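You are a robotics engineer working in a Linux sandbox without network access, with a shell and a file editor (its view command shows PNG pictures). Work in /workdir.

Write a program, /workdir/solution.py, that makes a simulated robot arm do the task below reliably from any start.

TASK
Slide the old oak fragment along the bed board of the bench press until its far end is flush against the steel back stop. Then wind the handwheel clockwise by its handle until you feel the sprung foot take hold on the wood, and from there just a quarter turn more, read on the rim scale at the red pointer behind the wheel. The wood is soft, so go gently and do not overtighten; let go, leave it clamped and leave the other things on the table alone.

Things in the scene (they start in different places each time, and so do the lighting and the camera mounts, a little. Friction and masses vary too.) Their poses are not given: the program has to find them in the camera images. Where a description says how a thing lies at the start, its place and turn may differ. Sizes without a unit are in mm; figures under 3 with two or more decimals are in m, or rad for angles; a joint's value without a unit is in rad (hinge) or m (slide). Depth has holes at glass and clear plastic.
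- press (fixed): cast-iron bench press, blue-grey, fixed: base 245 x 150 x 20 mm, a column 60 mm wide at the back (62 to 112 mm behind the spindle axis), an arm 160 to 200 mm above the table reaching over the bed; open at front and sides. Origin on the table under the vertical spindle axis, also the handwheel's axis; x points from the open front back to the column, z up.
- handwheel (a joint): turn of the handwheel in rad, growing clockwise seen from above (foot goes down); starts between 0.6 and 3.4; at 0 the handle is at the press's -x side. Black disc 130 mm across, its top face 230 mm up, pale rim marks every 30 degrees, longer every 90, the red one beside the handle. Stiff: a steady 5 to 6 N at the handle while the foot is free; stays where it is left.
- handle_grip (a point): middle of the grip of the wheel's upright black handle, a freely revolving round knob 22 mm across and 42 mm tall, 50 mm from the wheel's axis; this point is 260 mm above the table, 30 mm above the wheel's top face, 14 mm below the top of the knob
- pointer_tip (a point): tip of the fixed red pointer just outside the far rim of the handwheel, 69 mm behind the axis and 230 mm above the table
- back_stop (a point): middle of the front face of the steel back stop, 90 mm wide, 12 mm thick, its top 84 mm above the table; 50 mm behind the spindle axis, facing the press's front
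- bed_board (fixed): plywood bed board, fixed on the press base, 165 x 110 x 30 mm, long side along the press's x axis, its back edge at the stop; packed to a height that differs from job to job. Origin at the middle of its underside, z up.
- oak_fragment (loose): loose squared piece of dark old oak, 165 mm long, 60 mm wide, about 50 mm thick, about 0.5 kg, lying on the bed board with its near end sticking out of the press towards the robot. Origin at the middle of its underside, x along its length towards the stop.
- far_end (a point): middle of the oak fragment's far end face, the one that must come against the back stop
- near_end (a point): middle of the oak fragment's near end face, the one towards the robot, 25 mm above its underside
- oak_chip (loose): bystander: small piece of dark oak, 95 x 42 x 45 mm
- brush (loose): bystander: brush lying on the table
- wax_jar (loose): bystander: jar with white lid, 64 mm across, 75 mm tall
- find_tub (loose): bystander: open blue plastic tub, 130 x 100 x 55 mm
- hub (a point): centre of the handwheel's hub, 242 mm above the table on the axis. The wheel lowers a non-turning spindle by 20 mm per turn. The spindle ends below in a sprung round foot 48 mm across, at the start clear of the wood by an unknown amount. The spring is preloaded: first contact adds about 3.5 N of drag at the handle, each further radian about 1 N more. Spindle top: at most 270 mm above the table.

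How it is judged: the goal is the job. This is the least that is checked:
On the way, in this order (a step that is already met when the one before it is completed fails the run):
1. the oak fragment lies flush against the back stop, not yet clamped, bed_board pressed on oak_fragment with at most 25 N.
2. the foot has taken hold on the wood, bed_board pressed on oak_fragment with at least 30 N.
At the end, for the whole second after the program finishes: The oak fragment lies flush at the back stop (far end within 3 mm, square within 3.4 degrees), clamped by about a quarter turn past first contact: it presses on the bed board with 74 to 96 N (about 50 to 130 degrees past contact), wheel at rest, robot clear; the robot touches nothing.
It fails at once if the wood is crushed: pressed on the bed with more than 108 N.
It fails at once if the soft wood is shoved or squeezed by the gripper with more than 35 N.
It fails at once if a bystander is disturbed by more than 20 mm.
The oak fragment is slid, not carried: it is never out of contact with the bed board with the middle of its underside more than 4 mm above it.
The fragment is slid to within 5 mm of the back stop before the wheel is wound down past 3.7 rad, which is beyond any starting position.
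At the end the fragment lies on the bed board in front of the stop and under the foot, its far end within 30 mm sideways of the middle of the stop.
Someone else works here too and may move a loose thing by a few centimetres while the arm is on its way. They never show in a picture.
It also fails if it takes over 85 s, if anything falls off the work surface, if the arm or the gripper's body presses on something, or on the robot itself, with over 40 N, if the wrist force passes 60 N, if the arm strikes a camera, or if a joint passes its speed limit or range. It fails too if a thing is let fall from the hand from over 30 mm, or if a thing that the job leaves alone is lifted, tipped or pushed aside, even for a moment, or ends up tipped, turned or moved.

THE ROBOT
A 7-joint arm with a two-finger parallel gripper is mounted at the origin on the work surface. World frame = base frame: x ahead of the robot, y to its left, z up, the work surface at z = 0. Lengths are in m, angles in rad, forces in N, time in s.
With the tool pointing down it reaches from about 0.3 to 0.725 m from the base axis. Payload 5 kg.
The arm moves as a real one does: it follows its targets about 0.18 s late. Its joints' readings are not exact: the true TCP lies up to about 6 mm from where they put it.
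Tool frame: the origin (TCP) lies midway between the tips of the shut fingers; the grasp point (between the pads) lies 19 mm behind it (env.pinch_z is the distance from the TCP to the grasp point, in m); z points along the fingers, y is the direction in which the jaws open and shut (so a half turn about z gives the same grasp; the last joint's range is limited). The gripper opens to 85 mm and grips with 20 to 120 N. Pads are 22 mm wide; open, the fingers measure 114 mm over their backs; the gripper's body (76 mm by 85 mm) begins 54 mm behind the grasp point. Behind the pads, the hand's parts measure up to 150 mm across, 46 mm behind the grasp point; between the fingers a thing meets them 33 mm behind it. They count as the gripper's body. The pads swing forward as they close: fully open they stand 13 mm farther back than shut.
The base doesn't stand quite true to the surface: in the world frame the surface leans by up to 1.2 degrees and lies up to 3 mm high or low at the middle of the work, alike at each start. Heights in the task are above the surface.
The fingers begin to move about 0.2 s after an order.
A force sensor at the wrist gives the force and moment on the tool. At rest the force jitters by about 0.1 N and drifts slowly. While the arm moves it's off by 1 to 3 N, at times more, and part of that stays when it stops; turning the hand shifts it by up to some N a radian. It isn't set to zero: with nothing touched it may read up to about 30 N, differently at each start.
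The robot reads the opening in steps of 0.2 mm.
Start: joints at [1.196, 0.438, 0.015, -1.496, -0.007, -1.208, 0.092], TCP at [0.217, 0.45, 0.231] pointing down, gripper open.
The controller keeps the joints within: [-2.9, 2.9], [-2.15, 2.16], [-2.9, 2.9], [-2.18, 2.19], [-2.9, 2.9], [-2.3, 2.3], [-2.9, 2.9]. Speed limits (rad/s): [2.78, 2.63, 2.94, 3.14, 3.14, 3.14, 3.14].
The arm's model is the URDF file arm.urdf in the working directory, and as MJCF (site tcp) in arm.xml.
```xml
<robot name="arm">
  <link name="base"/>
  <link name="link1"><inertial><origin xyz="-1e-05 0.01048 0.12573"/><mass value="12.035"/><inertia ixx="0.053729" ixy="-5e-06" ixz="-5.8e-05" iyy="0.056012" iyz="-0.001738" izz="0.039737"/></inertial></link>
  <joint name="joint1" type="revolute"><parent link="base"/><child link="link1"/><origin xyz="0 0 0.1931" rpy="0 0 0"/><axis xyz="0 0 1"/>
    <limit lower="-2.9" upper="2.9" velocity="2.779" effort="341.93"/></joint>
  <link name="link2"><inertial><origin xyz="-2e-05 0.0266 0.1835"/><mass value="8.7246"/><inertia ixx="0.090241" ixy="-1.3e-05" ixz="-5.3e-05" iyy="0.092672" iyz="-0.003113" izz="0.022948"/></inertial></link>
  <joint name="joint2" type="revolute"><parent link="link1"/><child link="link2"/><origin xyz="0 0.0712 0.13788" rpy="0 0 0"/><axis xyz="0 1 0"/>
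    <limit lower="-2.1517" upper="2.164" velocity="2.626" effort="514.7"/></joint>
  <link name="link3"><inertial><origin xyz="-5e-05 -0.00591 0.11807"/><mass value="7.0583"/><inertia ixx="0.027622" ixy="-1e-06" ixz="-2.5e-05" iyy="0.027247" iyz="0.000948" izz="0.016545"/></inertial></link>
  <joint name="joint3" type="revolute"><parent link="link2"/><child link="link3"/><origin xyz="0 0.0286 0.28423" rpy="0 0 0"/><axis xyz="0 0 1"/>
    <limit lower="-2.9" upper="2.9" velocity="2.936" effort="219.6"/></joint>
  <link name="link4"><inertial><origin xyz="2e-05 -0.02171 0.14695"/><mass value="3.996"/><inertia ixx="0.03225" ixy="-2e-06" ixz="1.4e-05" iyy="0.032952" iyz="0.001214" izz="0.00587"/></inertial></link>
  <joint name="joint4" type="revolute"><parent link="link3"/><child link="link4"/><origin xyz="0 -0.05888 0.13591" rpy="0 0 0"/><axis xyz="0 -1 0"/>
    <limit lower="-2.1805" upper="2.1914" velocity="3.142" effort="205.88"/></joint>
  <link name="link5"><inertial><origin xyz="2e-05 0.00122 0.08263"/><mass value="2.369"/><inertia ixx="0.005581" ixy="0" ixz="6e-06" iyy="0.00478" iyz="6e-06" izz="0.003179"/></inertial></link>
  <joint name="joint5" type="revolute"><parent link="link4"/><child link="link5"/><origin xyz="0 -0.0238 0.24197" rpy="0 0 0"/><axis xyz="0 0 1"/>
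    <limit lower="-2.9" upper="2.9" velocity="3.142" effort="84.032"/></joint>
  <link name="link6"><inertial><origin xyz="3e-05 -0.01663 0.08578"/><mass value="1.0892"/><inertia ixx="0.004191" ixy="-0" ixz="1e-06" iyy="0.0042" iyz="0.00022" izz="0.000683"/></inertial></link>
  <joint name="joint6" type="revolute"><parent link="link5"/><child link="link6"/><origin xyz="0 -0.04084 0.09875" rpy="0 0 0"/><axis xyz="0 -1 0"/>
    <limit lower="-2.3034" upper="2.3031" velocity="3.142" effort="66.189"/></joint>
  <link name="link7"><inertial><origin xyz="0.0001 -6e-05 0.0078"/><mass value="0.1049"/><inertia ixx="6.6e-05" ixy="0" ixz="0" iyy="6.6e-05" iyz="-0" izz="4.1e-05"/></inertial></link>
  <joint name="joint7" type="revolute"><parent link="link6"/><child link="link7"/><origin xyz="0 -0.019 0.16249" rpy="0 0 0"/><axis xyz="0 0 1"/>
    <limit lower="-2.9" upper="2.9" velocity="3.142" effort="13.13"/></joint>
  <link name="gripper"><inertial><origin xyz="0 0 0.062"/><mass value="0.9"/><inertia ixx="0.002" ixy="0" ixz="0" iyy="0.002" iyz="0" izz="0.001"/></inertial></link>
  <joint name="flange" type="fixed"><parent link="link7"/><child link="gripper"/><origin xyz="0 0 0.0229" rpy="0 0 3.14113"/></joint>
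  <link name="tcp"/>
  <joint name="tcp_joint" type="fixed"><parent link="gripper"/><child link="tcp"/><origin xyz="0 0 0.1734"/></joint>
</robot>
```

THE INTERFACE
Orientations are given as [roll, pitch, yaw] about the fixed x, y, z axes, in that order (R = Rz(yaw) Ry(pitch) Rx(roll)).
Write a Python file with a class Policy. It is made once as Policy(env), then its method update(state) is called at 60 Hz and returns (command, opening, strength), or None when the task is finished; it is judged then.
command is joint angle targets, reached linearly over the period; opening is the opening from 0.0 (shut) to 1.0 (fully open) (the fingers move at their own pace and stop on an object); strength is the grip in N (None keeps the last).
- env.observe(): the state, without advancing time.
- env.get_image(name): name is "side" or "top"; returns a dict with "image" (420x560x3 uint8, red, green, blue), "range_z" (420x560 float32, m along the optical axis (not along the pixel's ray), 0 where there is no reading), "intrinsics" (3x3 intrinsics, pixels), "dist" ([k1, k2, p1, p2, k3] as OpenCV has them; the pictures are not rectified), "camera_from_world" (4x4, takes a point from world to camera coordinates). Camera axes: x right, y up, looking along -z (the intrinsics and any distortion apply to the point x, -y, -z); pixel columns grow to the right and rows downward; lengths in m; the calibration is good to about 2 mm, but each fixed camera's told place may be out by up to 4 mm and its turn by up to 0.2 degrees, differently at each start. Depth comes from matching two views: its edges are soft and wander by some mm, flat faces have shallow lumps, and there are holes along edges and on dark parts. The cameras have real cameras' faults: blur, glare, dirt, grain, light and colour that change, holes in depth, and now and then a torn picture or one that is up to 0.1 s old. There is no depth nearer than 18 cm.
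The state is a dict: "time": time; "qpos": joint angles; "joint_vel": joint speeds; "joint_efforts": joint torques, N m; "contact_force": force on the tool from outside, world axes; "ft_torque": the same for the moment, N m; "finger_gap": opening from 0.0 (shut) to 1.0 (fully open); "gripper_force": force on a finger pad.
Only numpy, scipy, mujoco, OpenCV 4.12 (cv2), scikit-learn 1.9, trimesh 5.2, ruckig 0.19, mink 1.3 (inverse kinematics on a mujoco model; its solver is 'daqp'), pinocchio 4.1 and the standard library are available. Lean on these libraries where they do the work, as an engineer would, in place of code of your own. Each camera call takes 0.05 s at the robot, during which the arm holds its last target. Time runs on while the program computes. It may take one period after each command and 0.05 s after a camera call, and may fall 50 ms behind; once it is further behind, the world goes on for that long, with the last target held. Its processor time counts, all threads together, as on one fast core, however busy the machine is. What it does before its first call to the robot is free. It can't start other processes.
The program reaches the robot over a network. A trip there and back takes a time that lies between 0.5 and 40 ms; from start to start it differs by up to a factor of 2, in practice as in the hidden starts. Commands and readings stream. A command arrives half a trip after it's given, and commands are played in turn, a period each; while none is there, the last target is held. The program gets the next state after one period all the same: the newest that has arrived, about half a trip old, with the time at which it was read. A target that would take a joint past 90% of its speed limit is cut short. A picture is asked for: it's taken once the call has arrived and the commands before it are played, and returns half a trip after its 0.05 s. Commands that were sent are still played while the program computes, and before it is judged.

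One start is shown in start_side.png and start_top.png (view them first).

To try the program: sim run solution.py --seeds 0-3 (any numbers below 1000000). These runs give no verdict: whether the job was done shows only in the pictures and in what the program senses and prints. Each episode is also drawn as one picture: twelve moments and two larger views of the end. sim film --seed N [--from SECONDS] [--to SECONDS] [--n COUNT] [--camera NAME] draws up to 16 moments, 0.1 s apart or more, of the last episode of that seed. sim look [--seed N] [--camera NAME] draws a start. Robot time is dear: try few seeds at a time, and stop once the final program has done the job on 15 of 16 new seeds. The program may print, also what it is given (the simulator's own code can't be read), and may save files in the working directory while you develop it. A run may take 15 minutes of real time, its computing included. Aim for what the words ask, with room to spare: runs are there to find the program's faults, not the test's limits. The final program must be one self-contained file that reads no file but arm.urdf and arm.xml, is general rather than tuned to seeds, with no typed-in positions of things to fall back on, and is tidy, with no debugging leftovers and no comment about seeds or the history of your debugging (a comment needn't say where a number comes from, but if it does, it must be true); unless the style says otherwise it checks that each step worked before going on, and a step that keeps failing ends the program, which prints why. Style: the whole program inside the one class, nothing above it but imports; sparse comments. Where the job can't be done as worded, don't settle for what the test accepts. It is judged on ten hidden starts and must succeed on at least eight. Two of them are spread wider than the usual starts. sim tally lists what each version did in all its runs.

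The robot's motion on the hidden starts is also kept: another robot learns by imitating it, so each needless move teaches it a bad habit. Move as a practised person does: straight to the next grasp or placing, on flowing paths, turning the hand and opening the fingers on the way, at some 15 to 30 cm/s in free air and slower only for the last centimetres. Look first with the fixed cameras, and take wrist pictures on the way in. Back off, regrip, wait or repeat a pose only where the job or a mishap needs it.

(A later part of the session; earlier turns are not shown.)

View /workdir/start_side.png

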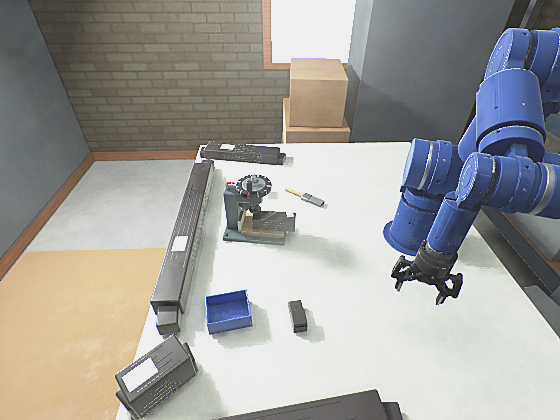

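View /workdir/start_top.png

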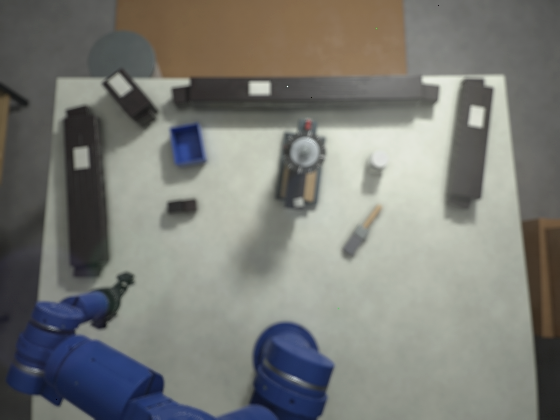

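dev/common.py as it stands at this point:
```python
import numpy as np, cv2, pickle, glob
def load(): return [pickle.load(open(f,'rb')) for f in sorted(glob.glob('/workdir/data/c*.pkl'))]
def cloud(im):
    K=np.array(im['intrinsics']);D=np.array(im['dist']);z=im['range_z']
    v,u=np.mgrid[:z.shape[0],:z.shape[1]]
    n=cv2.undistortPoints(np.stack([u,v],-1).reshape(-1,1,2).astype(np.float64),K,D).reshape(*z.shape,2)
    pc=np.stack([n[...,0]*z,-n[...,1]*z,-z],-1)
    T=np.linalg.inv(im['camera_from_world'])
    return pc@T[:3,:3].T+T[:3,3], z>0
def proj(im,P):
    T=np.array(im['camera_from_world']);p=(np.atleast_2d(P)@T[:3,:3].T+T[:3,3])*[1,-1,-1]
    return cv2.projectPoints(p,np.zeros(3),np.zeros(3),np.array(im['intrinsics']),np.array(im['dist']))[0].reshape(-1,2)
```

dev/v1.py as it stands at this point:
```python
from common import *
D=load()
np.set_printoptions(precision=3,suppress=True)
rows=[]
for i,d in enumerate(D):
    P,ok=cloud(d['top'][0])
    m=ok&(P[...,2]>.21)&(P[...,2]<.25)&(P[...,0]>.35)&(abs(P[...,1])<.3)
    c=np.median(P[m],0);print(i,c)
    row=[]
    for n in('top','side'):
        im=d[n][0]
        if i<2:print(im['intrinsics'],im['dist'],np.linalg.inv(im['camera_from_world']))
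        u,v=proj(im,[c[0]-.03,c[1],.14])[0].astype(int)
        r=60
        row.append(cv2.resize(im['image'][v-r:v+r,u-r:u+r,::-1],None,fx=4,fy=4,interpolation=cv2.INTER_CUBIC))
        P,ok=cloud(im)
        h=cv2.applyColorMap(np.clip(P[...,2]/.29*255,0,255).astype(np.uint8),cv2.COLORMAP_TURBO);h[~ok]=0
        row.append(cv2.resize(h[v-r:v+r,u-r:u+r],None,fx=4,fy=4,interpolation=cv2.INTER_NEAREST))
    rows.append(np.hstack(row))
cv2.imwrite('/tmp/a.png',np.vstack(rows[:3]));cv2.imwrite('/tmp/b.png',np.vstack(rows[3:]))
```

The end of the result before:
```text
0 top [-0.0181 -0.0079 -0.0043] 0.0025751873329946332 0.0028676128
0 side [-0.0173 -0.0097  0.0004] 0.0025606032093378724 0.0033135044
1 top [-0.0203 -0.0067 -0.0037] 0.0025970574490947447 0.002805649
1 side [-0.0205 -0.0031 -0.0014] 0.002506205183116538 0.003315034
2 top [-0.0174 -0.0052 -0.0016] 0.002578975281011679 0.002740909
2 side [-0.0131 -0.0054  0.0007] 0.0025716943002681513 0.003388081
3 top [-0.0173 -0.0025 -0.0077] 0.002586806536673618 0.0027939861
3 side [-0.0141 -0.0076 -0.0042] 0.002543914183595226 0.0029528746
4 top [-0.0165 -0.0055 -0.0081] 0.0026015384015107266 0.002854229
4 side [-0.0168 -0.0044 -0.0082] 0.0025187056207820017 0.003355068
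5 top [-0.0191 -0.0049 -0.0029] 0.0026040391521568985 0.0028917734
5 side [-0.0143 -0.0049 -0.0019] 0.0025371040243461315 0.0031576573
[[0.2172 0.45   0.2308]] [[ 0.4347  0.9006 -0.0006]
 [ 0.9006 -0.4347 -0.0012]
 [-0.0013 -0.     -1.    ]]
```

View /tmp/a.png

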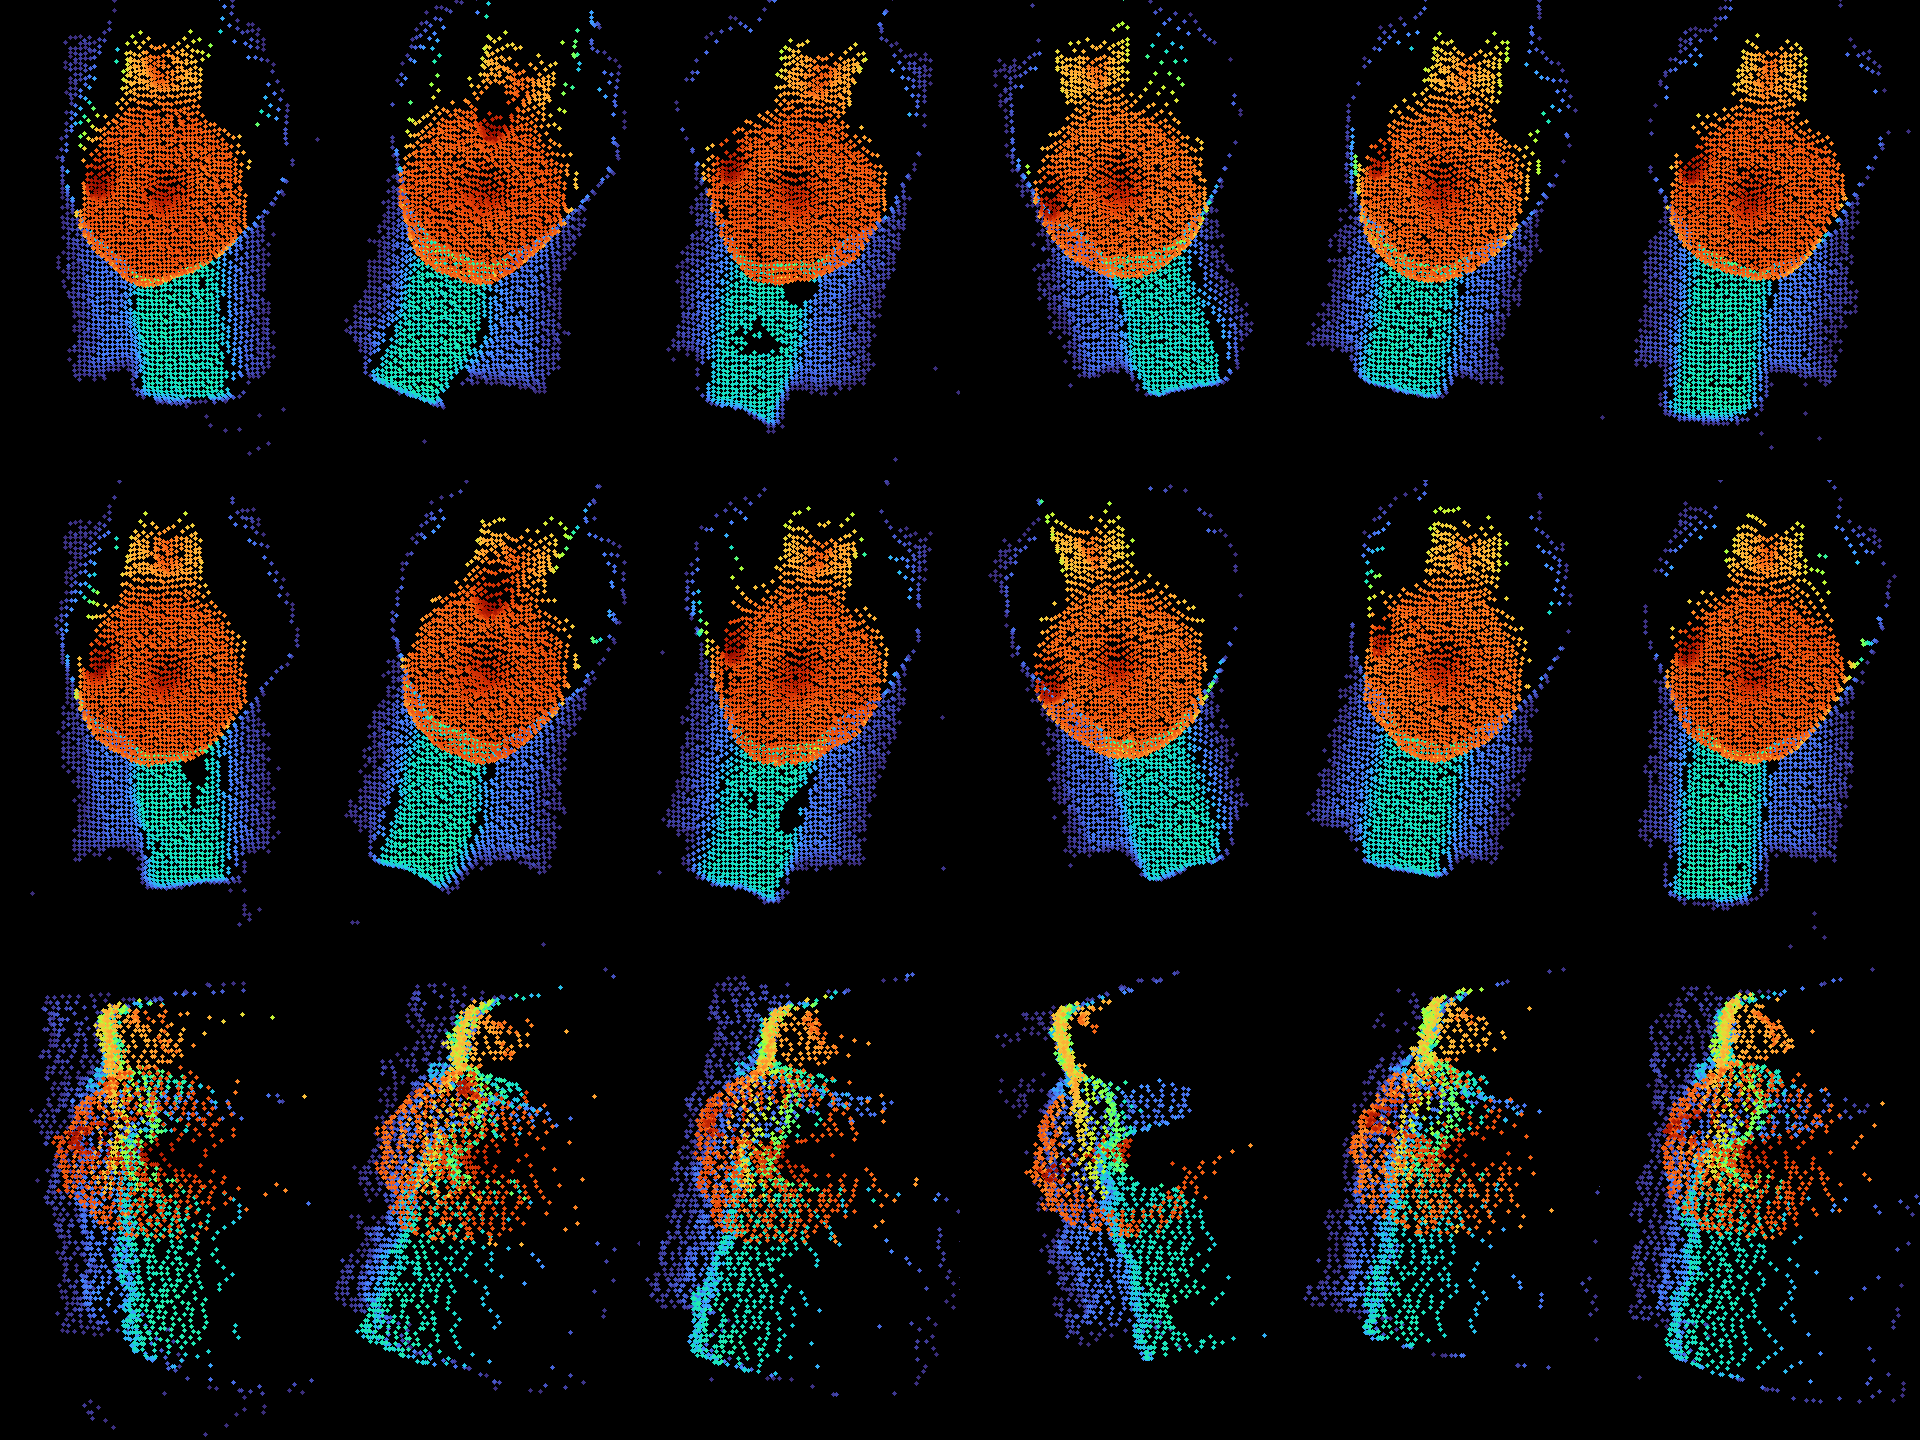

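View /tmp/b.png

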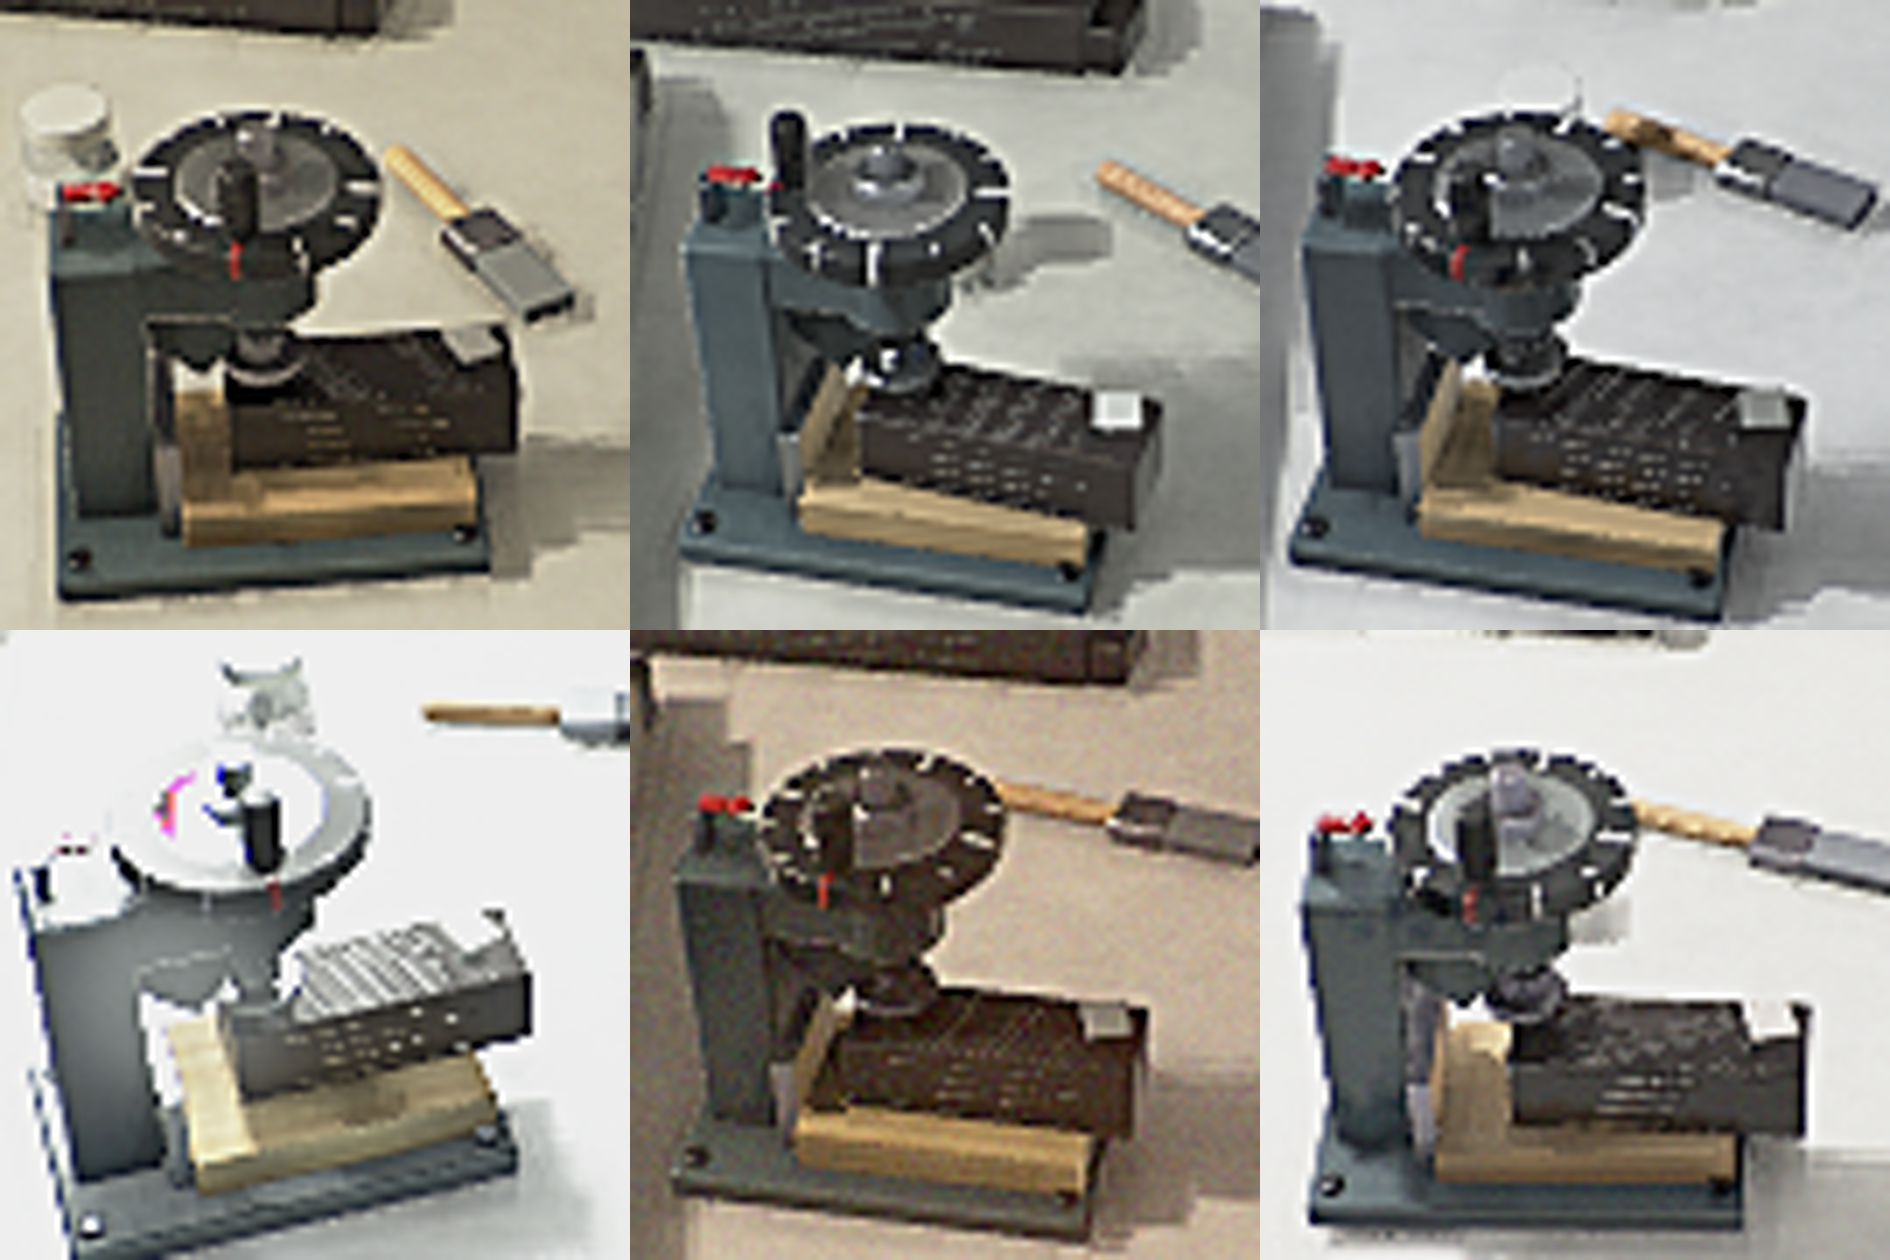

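```bash
cd /workdir; cat > dev/vision.txt <<'E'
    # ---------------------------------------------------------------- vision

    @staticmethod
    def rot_z(angle):
        c, s = np.cos(angle), np.sin(angle)
        return np.array([[c, -s, 0.0], [s, c, 0.0], [0.0, 0.0, 1.0]])

    @staticmethod
    def plane_frame(plane):
        """World pose of the table frame, for the surface z = a x + b y + c."""
        pose = np.eye(4)
        pose[:3, :3] = Rotation.from_rotvec([plane[1], -plane[0], 0.0]).as_matrix()
        pose[2, 3] = plane[2]
        return pose

    def take_view(self, name, count):
        """Median of a few pictures, with the depth as points in the table frame."""
        shots = [self.env.get_image(name) for _ in range(count)]
        view = {"K": np.array(shots[0]["intrinsics"], float), "dist": np.array(shots[0]["dist"], float),
                "red": self.red_channel(shots), "shift": np.zeros(3)}
        depth = np.array([s["range_z"] for s in shots])
        hits = (depth > 0).sum(0)
        rows, cols = np.nonzero(hits)
        if name == "side":
            rows, cols = rows[::7], cols[::7]
        z = depth.sum(0)[rows, cols] / hits[rows, cols]
        rays = cv2.undistortPoints(np.c_[cols, rows].astype(np.float32)[:, None], view["K"], view["dist"])[:, 0]
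        camera = np.linalg.inv(shots[0]["camera_from_world"])
        points = np.c_[rays[:, 0] * z, -rays[:, 1] * z, -z] @ camera[:3, :3].T + camera[:3, 3]
        points = points[(np.hypot(points[:, 0], points[:, 1]) < 0.9) & (points[:, 0] > 0.25)]

        flat = points[(abs(points[:, 2]) < 0.03) & (abs(points[:, 1]) < 0.45)]
        self.require(len(flat) > 200, f"the {name} camera does not see the table")
        for band in (0.012, 0.006, 0.005, 0.005):
            basis = np.c_[flat[:, :2], np.ones(len(flat))]
            view["plane"] = np.linalg.lstsq(basis, flat[:, 2], rcond=None)[0]
            flat = flat[abs(flat[:, 2] - basis @ view["plane"]) < band]
        table = self.plane_frame(view["plane"])
        view["points"] = (points - table[:3, 3]) @ table[:3, :3]
        view["pose"] = np.linalg.inv(table) @ camera
        return view

    @staticmethod
    def red_channel(shots):
        """Red parts the dark press and oak best from the table and the plywood."""
        red = np.median([s["image"][..., 0] for s in shots], axis=0).astype(np.float32)
        return cv2.GaussianBlur(red, (0, 0), 0.6)

    def project(self, view, press, points):
        """Pixels of points given in the frame of a press at (x, y, yaw)."""
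        table = points @ self.rot_z(press[2]).T + [press[0], press[1], 0.0] + view["shift"]
        cam = (table - view["pose"][:3, 3]) @ view["pose"][:3, :3] * [1, -1, -1]
        x, y = cam[..., 0] / cam[..., 2], cam[..., 1] / cam[..., 2]
        k1, k2, p1, p2, k3 = view["dist"]
        r2 = x * x + y * y
        gain = 1 + r2 * (k1 + r2 * (k2 + r2 * k3))
        u = x * gain + 2 * p1 * x * y + p2 * (r2 + 2 * x * x)
        v = y * gain + 2 * p2 * x * y + p1 * (r2 + 2 * y * y)
        return np.stack([u, v], -1) * np.diag(view["K"])[:2] + view["K"][:2, 2]

    @staticmethod
    def sample(view, pixels):
        return map_coordinates(view["red"], [pixels[..., 1], pixels[..., 0]], order=1, mode="nearest")

    @staticmethod
    def ring(radius, z, count=48):
        turn = np.linspace(0, 2 * np.pi, count, endpoint=False)
        return np.c_[radius * np.cos(turn), radius * np.sin(turn), np.full(count, z)]

    def oak_points(self, oak, unit):
        """Press-frame points of the fragment (middle x, y, yaw, underside z) from unit box coordinates."""
        return (unit * self.OAK / 2) @ self.rot_z(oak[2]).T + [oak[0], oak[1], oak[3] + self.OAK[2] / 2]

    def outline(self, view, press, place, covers):
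        """Unhidden points on a box's outline, in unit box coordinates, and their outward normals in the picture."""
        eye = (view["pose"][:3, 3] - [press[0], press[1], 0.0]) @ self.rot_z(press[2])
        middle = place(np.zeros(3))
        axes = place(np.eye(3)) - middle
        eye = np.linalg.solve(axes.T, eye - middle)
        units, normals = [], []
        for along in range(3):
            i, j = (along + 1) % 3, (along + 2) % 3
            for si, sj in product((-1, 1), repeat=2):
                if (si * eye[i] > 1) == (sj * eye[j] > 1):
                    continue
                unit = np.zeros((int(np.linalg.norm(axes[along]) / 0.002), 3))
                unit[:, along], unit[:, i], unit[:, j] = np.linspace(-0.9, 0.9, len(unit)), si, sj
                a, b, c = self.project(view, press, np.array([place(unit[0]), place(unit[-1]), middle]))
                if np.linalg.norm(b - a) > 4:
                    normal = np.array([b[1] - a[1], a[0] - b[0]]) / np.linalg.norm(b - a)
                    units.append(unit)
                    normals.append(np.tile(normal * np.sign(normal @ (a - c)), (len(unit), 1)))
        units, normals = np.vstack(units), np.vstack(normals)
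        pixels = self.project(view, press, place(units))
        seen = np.ones(len(units), bool)
        for cover in covers:
            sides = ConvexHull(self.project(view, press, cover)).equations
            seen &= (pixels @ sides[:, :2].T + sides[:, 2]).max(1) > 2.0
        return units[seen], normals[seen]

    def find_edges(self, view, pixels, normals, reach):
        """Strongest dark-to-light step along each normal: its place and a weight."""
        steps = np.arange(-reach - 0.75, reach + 0.76, 0.25)
        profile = self.sample(view, pixels[:, None] + steps[:, None] * normals[:, None])
        rise = profile[:, 6:] - profile[:, :-6]
        best = rise.argmax(1)
        weight = np.clip(rise.max(1) / 25.0, 0, 1) ** 2 * ((best > 0) & (best < rise.shape[1] - 1))
        return pixels + steps[3:-3][best, None] * normals, weight

    def upper_parts(self):
        wheel = np.vstack([self.ring(self.WHEEL_RADIUS, z, 16) for z in (self.WHEEL_TOP - 0.015, self.WHEEL_TOP)])
        spindle = np.vstack([self.ring(0.027, z, 12) for z in (0.11, 0.2)])
        return [wheel, spindle, self.CORNERS * self.ARM[1] + self.ARM[0]]

    def oak_outline(self, view, press, oak):
        return self.outline(view, press, lambda unit: self.oak_points(oak, unit), self.upper_parts())

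    def rough_scene(self, points):
        """Press, fragment and handle from the top camera's depth, good to some millimetres."""
        high = points[(abs(points[:, 2] - self.WHEEL_TOP) < 0.012) & (points[:, 0] > 0.4)]
        self.require(len(high) > 300, "no handwheel in sight")
        inside = cKDTree(high[:, :2]).query_ball_point(high[::15, :2], self.WHEEL_RADIUS, return_length=True)
        axis = high[::15][inside.argmax(), :2]
        for _ in range(4):
            axis = high[np.linalg.norm(high[:, :2] - axis, axis=1) < self.WHEEL_RADIUS + 0.006, :2].mean(0)
        points = points[np.linalg.norm(points[:, :2] - axis, axis=1) < 0.25] - [axis[0], axis[1], 0.0]
        radius, z = np.hypot(points[:, 0], points[:, 1]), points[:, 2]
        column = points[(radius > 0.08) & (radius < 0.12) & (z > 0.185) & (z < 0.24)]
        self.require(len(column) > 30, "no press column in sight")
        yaw = np.arctan2(column[:, 1].mean(), column[:, 0].mean())
        points = points @ self.rot_z(yaw)

        knob = points[(abs(radius - self.CRANK) < 0.015) & (z > self.WHEEL_TOP + 0.01) & (z < 0.29)]
        self.require(len(knob) > 3, "no handle in sight")
        knob = knob[np.linalg.norm(knob[:, :2] - np.median(knob[:, :2], axis=0), axis=1) < 0.02]
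        knob = np.average(knob, axis=0, weights=knob[:, 2] - self.WHEEL_TOP)

        top = points[(points[:, 0] < -0.05) & (abs(points[:, 1]) < 0.08) & (z > 0.08) & (z < 0.135)]
        self.require(len(top) > 100, "no oak fragment in sight")
        level = np.median(top[top[:, 2] > np.percentile(top[:, 2], 30), 2])
        top = top[abs(top[:, 2] - level) < 0.012]
        near = np.percentile(top[:, 0], 2)
        body = top[top[:, 0] > near + 0.012]
        slope, offset = np.polyfit(body[:, 0], body[:, 1], 1)
        x = near + self.OAK[0] / 2
        oak = np.array([x, offset + slope * x, np.arctan(slope), level - self.OAK[2]])
        return np.r_[axis, yaw], oak, yaw + np.arctan2(knob[1], knob[0])

    def fit_press(self, view, press, oak):
        """Press pose that puts the base, the column and the wheel's pale centre on the picture's edges."""
        column = self.CORNERS * self.COLUMN[1] + self.COLUMN[0]
        covers = self.upper_parts() + [self.oak_points(oak, self.CORNERS)]
        points, normals = [], []
        for (middle, half), hidden_by in ((self.BASE, covers + [column]), (self.COLUMN, covers)):
            unit, normal = self.outline(view, press, lambda u: u * half + middle, hidden_by)
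            points.append(unit * half + middle)
            normals.append(normal)
        disc = self.ring(self.PALE_RADIUS, self.WHEEL_TOP)
        tangent = np.roll(self.project(view, press, disc), -1, 0) - np.roll(self.project(view, press, disc), 1, 0)
        points.append(disc)
        normals.append(tangent[:, ::-1] * [1, -1] / np.linalg.norm(tangent, axis=1)[:, None])
        points, normals = np.vstack(points), np.vstack(normals)
        return self.fit_edges([(view, lambda p: self.project(view, p, points), normals)], press, (5, 3, 2))

    def fit_oak(self, views, oak, height_play):
        """Fragment pose that puts its outline on the edges of all views."""
        parts = []
        for view in views:
            unit, normals = self.oak_outline(view, view["press"], oak)
            parts.append((view, lambda p, v=view, u=unit: self.project(v, v["press"], self.oak_points(p, u)), normals))
        return self.fit_edges(parts, oak, (4, 2.5, 2), lambda p: [(p[3] - oak[3]) / height_play])

    def fit_edges(self, parts, guess, reaches, prior=lambda p: []):
        """Match and refit in turn; returns the pose and the share of the outline that lies on an edge."""
        for reach in reaches:
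            found = [self.find_edges(view, pixels(guess), normals, reach) for view, pixels, normals in parts]
            weight = np.concatenate([w for _, w in found])

            def miss(p):
                return np.concatenate([((pixels(p) - edge) * normals).sum(1)
                                       for (_, pixels, normals), (edge, _) in zip(parts, found)])

            guess = least_squares(lambda p: np.r_[miss(p) * weight, prior(p)], guess, loss="soft_l1",
                                  f_scale=0.3, x_scale="jac", max_nfev=6).x
        return guess, np.mean((abs(miss(guess)) < 1.0) & (weight > 0.2))

    def read_rim(self, views, rough):
        """Sharpen the handle's bearing with the phase of the twelve rim marks."""
        phase = 0.0
        for view in views:
            shade = np.mean([self.sample(view, self.project(view, view["press"], self.ring(r, self.WHEEL_TOP, 180)))
                             for r in (0.054, 0.057, 0.060)], axis=0)
            turn = np.linspace(0, 2 * np.pi, 180, endpoint=False) + view["press"][2]
            phase += np.sum(shade / gaussian_filter1d(shade, 6, mode="wrap") * np.exp(12j * (turn - rough)))
        return rough + np.angle(phase) / 12
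E
cat > dev/head.txt <<'E'
from itertools import product

import cv2
import numpy as np
from scipy.ndimage import gaussian_filter1d, map_coordinates
from scipy.optimize import least_squares
from scipy.spatial import ConvexHull, cKDTree
from scipy.spatial.transform import Rotation
class Policy:
    OAK = np.array([0.165, 0.060, 0.050])
    BASE = np.array([[-0.0025, 0, 0.010], [0.1225, 0.075, 0.010]])
    COLUMN = np.array([[0.087, 0, 0.110], [0.025, 0.030, 0.090]])
    ARM = np.array([[0.020, 0, 0.180], [0.045, 0.028, 0.020]])
    CORNERS = np.array(list(product((-1.0, 1.0), repeat=3)))
    WHEEL_RADIUS, PALE_RADIUS, WHEEL_TOP, CRANK = 0.065, 0.043, 0.230, 0.050
    def require(s,ok,why):
        assert ok,why
E
cat > dev/v3.py <<'E'
from common import *
import time,sys
exec(open('dev/head.txt').read()+open('dev/vision.txt').read())
np.set_printoptions(precision=1,suppress=True,linewidth=200)
class Env:
    def __init__(s,d): s.d=d;s.k=0
    def get_image(s,n): s.k+=1;return s.d[n][s.k%len(s.d[n])]
tiles=[]
U=np.array([1e3,1e3,57.3,1e3])
for d in load():
    p=Policy();p.env=Env(d);t=time.process_time()
    top,side=p.take_view('top',3),p.take_view('side',3);t1=time.process_time()
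    press,oak,h=p.rough_scene(top['points'])
    print('rough',press*U[:3],oak*U,np.degrees(h).round(1))
    for v in(top,side):
        v['press'],q=p.fit_press(v,press,oak);print('   press',v['press']*U[:3],round(q,2),(p.fit_oak([v],oak,.0005)[0]*U),np.degrees(p.read_rim([v],h)).round(1))
    oak,q=p.fit_oak([top,side],oak,.002);h=p.read_rim([top,side],h)
    print('   oak',oak*U,round(q,2),np.degrees(h).round(1),round(t1-t,2),round(time.process_time()-t1,2))
    for v,n in((top,'top'),(side,'side')):
        u0,v0=p.project(v,v['press'],np.array([-.02,0,.13])).astype(int)-50
        I=cv2.resize(d[n][0]['image'][v0:v0+100,u0:u0+100,::-1],None,fx=5,fy=5,interpolation=cv2.INTER_CUBIC)
        def draw(P,c):
            for q in p.project(v,v['press'],P): cv2.circle(I,tuple(((q-[u0,v0]+.5)*5).astype(int)),1,c,-1)
        draw(p.oak_points(oak,p.oak_outline(v,v['press'],oak)[0]),(0,255,0))
        for m,hf in(p.BASE,p.COLUMN): draw(p.outline(v,v['press'],lambda u:u*hf+m,p.upper_parts())[0]*hf+m,(0,0,255))
        draw(p.ring(p.PALE_RADIUS,.23),(255,0,0));a=h-v['press'][2]
        draw(p.ring(.011,.274,12)+[.05*np.cos(a),.05*np.sin(a),0],(0,255,255))
        tiles.append(I)
cv2.imwrite('/tmp/a.png',np.vstack([np.hstack(tiles[i:i+4]) for i in range(0,12,4)]))
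E
OMP_NUM_THREADS=1 python dev/v3.py
```

View /tmp/a.png

```text
rough [582.5 -56.   -0.1] [-55.5  -5.8   8.4  42.9] 77.3
   press [581.8 -55.7   1.7] 0.8 [-51.2  -9.3  -0.7  42.9] 79.2
   press [586.1 -51.9   2.2] 0.84 [-61.1  -6.8  -1.6  42.8] 78.4
   oak [-61.5 -10.2  -1.2  39.7] 0.79 78.7 0.09 0.07
rough [638.5 -89.3 -13.8] [-58.5   9.1  -4.5  45. ] -5.3
   press [640.5 -87.4 -13.6] 0.74 [-64.    7.6  -4.4  45. ] -5.9
   press [635.5 -82.9 -13.5] 0.7 [-60.   11.4  -6.6  44.9] -6.8
   oak [-60.    7.1  -5.5  40.5] 0.79 -6.3 0.08 0.07
rough [620.4 -15.9 -10.2] [-64.3   8.5  -3.7  39.5] 66.2
   press [623.9 -12.5 -11.8] 0.78 [-63.3   0.7  -2.8  39.5] 64.7
   press [621.8  -9.7 -12.1] 0.8 [-65.2   2.5  -3.6  39.4] 64.1
   oak [-64.6   0.4  -3.5  37.2] 0.77 64.4 0.06 0.07
rough [646.4  26.8  15. ] [-57.   -4.4   2.4  45.8] 99.2
   press [648.4  28.4  11.7] 0.81 [-60.2  -7.1   1.1  45.8] 105.5
   press [650.8  19.5  12.1] 0.81 [-64.8  -8.1   1.2  45.7] 87.8
   oak [-63.5  -7.    1.1  46.8] 0.71 105.7 0.06 0.07
rough [638.7 -67.3 -10.5] [-54.3   4.6  -1.2  46.1] 62.0
   press [641.6 -65.4 -12.7] 0.69 [-52.6  -0.4   0.4  46.1] 64.6
   press [640.  -71.8 -12.3] 0.78 [-55.2   2.9  -0.2  46. ] 64.7
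   oak [-54.3  -0.5   0.   43. ] 0.81 64.7 0.06 0.07
rough [594.5 -30.7  -4.4] [-68.5  15.4  -3.8  44.2] 67.8
   press [596.  -27.2  -5.8] 0.75 [-67.6   9.9  -6.6  44.2] 70.1
   press [598.9 -30.3  -6.6] 0.75 [-74.1  13.   -1.2  44.1] 69.4
   oak [-73.9  11.   -1.6  42.2] 0.76 69.6 0.06 0.07
```

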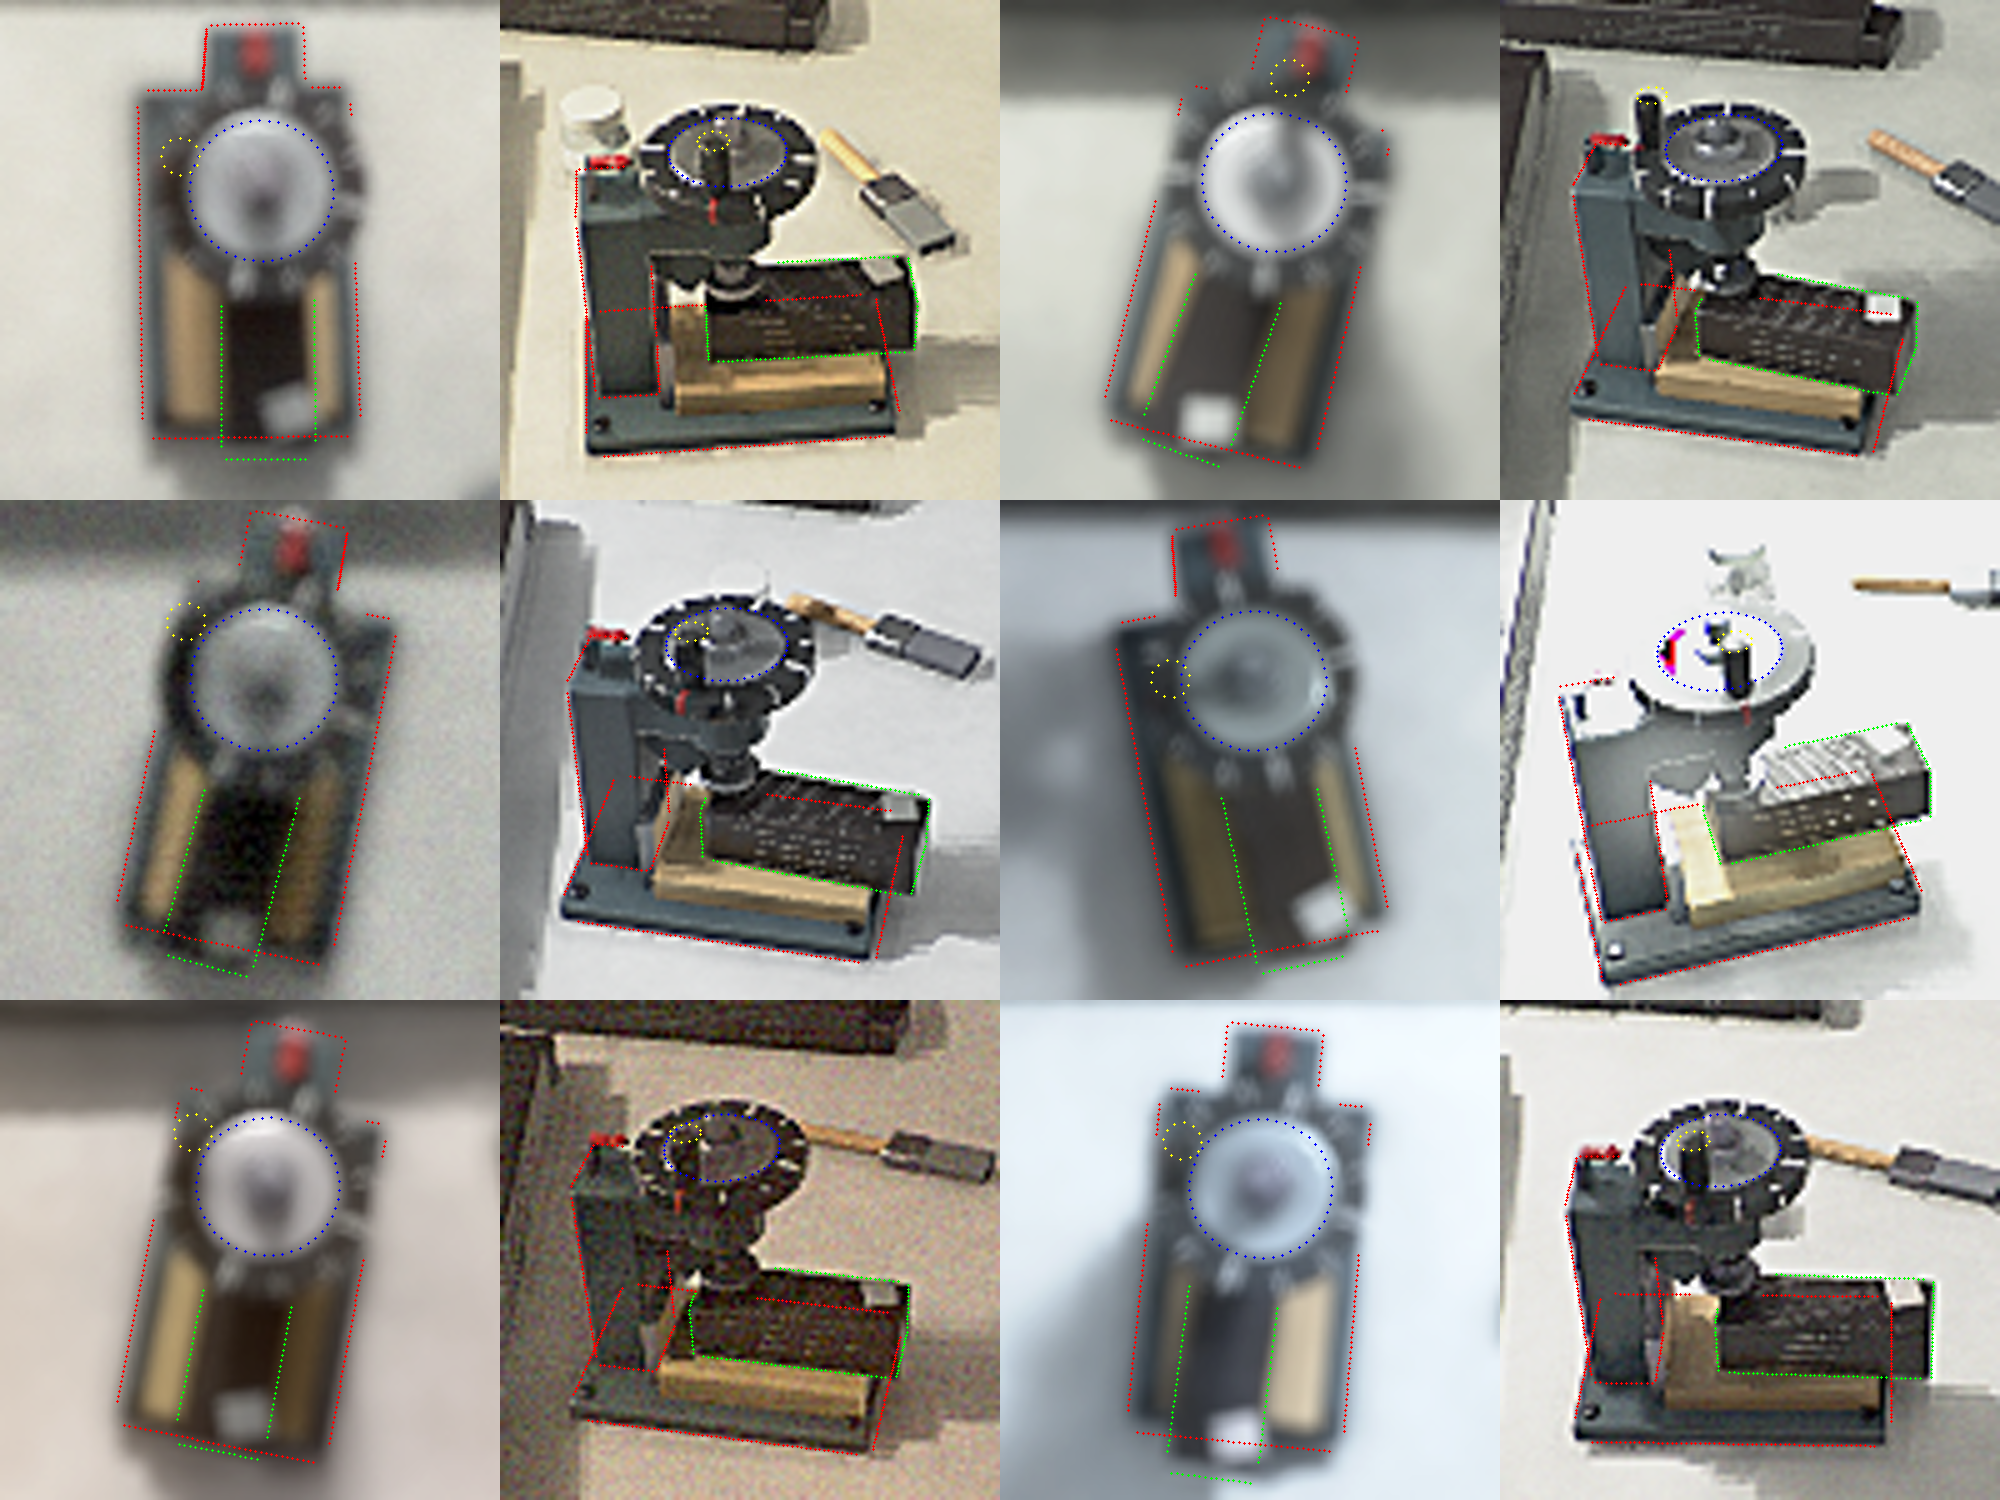

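```bash
cd /workdir; cat > dev/v4.py <<'E'
from common import *
exec(open('dev/head.txt').read()+open('dev/vision.txt').read())
np.set_printoptions(precision=1,suppress=True,linewidth=200)
class Env:
    def __init__(s,d): s.d=d;s.k=0
    def get_image(s,n): s.k+=1;return s.d[n][s.k%len(s.d[n])]
for d in load():
    p=Policy();p.env=Env(d)
    top,side=p.take_view('top',3),p.take_view('side',3)
    press,oak,h=p.rough_scene(top['points'])
    for v in(top,side):
        pr,q=p.fit_press(v,press,oak)
        column = p.CORNERS * p.COLUMN[1] + p.COLUMN[0]
        cov=p.upper_parts() + [p.oak_points(oak, p.CORNERS),p.CORNERS*[.0825,.055,.012]+[-.0325,0,.032]]
        ub,nb=p.outline(v,pr,lambda u:u*p.BASE[1]+p.BASE[0],cov+[column]);uc,nc=p.outline(v,pr,lambda u:u*p.COLUMN[1]+p.COLUMN[0],cov)
        disc=p.ring(.043,.23);t=np.roll(p.project(v,pr,disc),-1,0)-np.roll(p.project(v,pr,disc),1,0);nd=t[:,::-1]*[1,-1]/np.linalg.norm(t,axis=1)[:,None]
        def px(x): return p.project(v,x[:3],np.vstack([ub*(p.BASE[1]+[x[4],x[5],0])+[x[3],0,.01],uc*p.COLUMN[1]+p.COLUMN[0],p.ring(x[6],.23+x[7])]))
        x,q=p.fit_edges([(v,px,np.vstack([nb,nc,nd]))],np.r_[pr,0,0,0,.043,0],(3,2,2),lambda x:[x[7]/.005])
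        print(np.degrees(x[2]).round(1),x[3:]*1e3,round(q,2))
E
OMP_NUM_THREADS=1 python dev/v4.py
```

```text
1.9 [ 1.4 -0.3 -1.5 43.3 26.5] 0.95
2.7 [ 0.1 -1.1  0.5 43.6 -2.9] 0.82
-13.6 [-3.3 -0.9 -0.6 44.6 -0.1] 0.79
-13.6 [ 2.  -4.3 -4.3 43.4 -0.2] 0.85
-11.7 [-5.4 -2.  -1.  44.1 -0. ] 0.83
-11.7 [ 1.3 -2.3 -1.4 43.2 -1.5] 0.9
11.9 [-0.4 -3.  -0.5 43.7 12.7] 0.88
12.9 [ 1.4  0.   0.4 41.1 -2.5] 0.85
-12.1 [-6.2 -1.2 -1.2 43.9 -0. ] 0.76
-11.9 [-1.6 -4.7  0.  44.7 -0.2] 0.88
-5.9 [ 4.7 -3.6 -1.3 43.1 18.7] 0.82
-6.4 [ 0.7 -1.9 -1.7 43.9  0.1] 0.79
```

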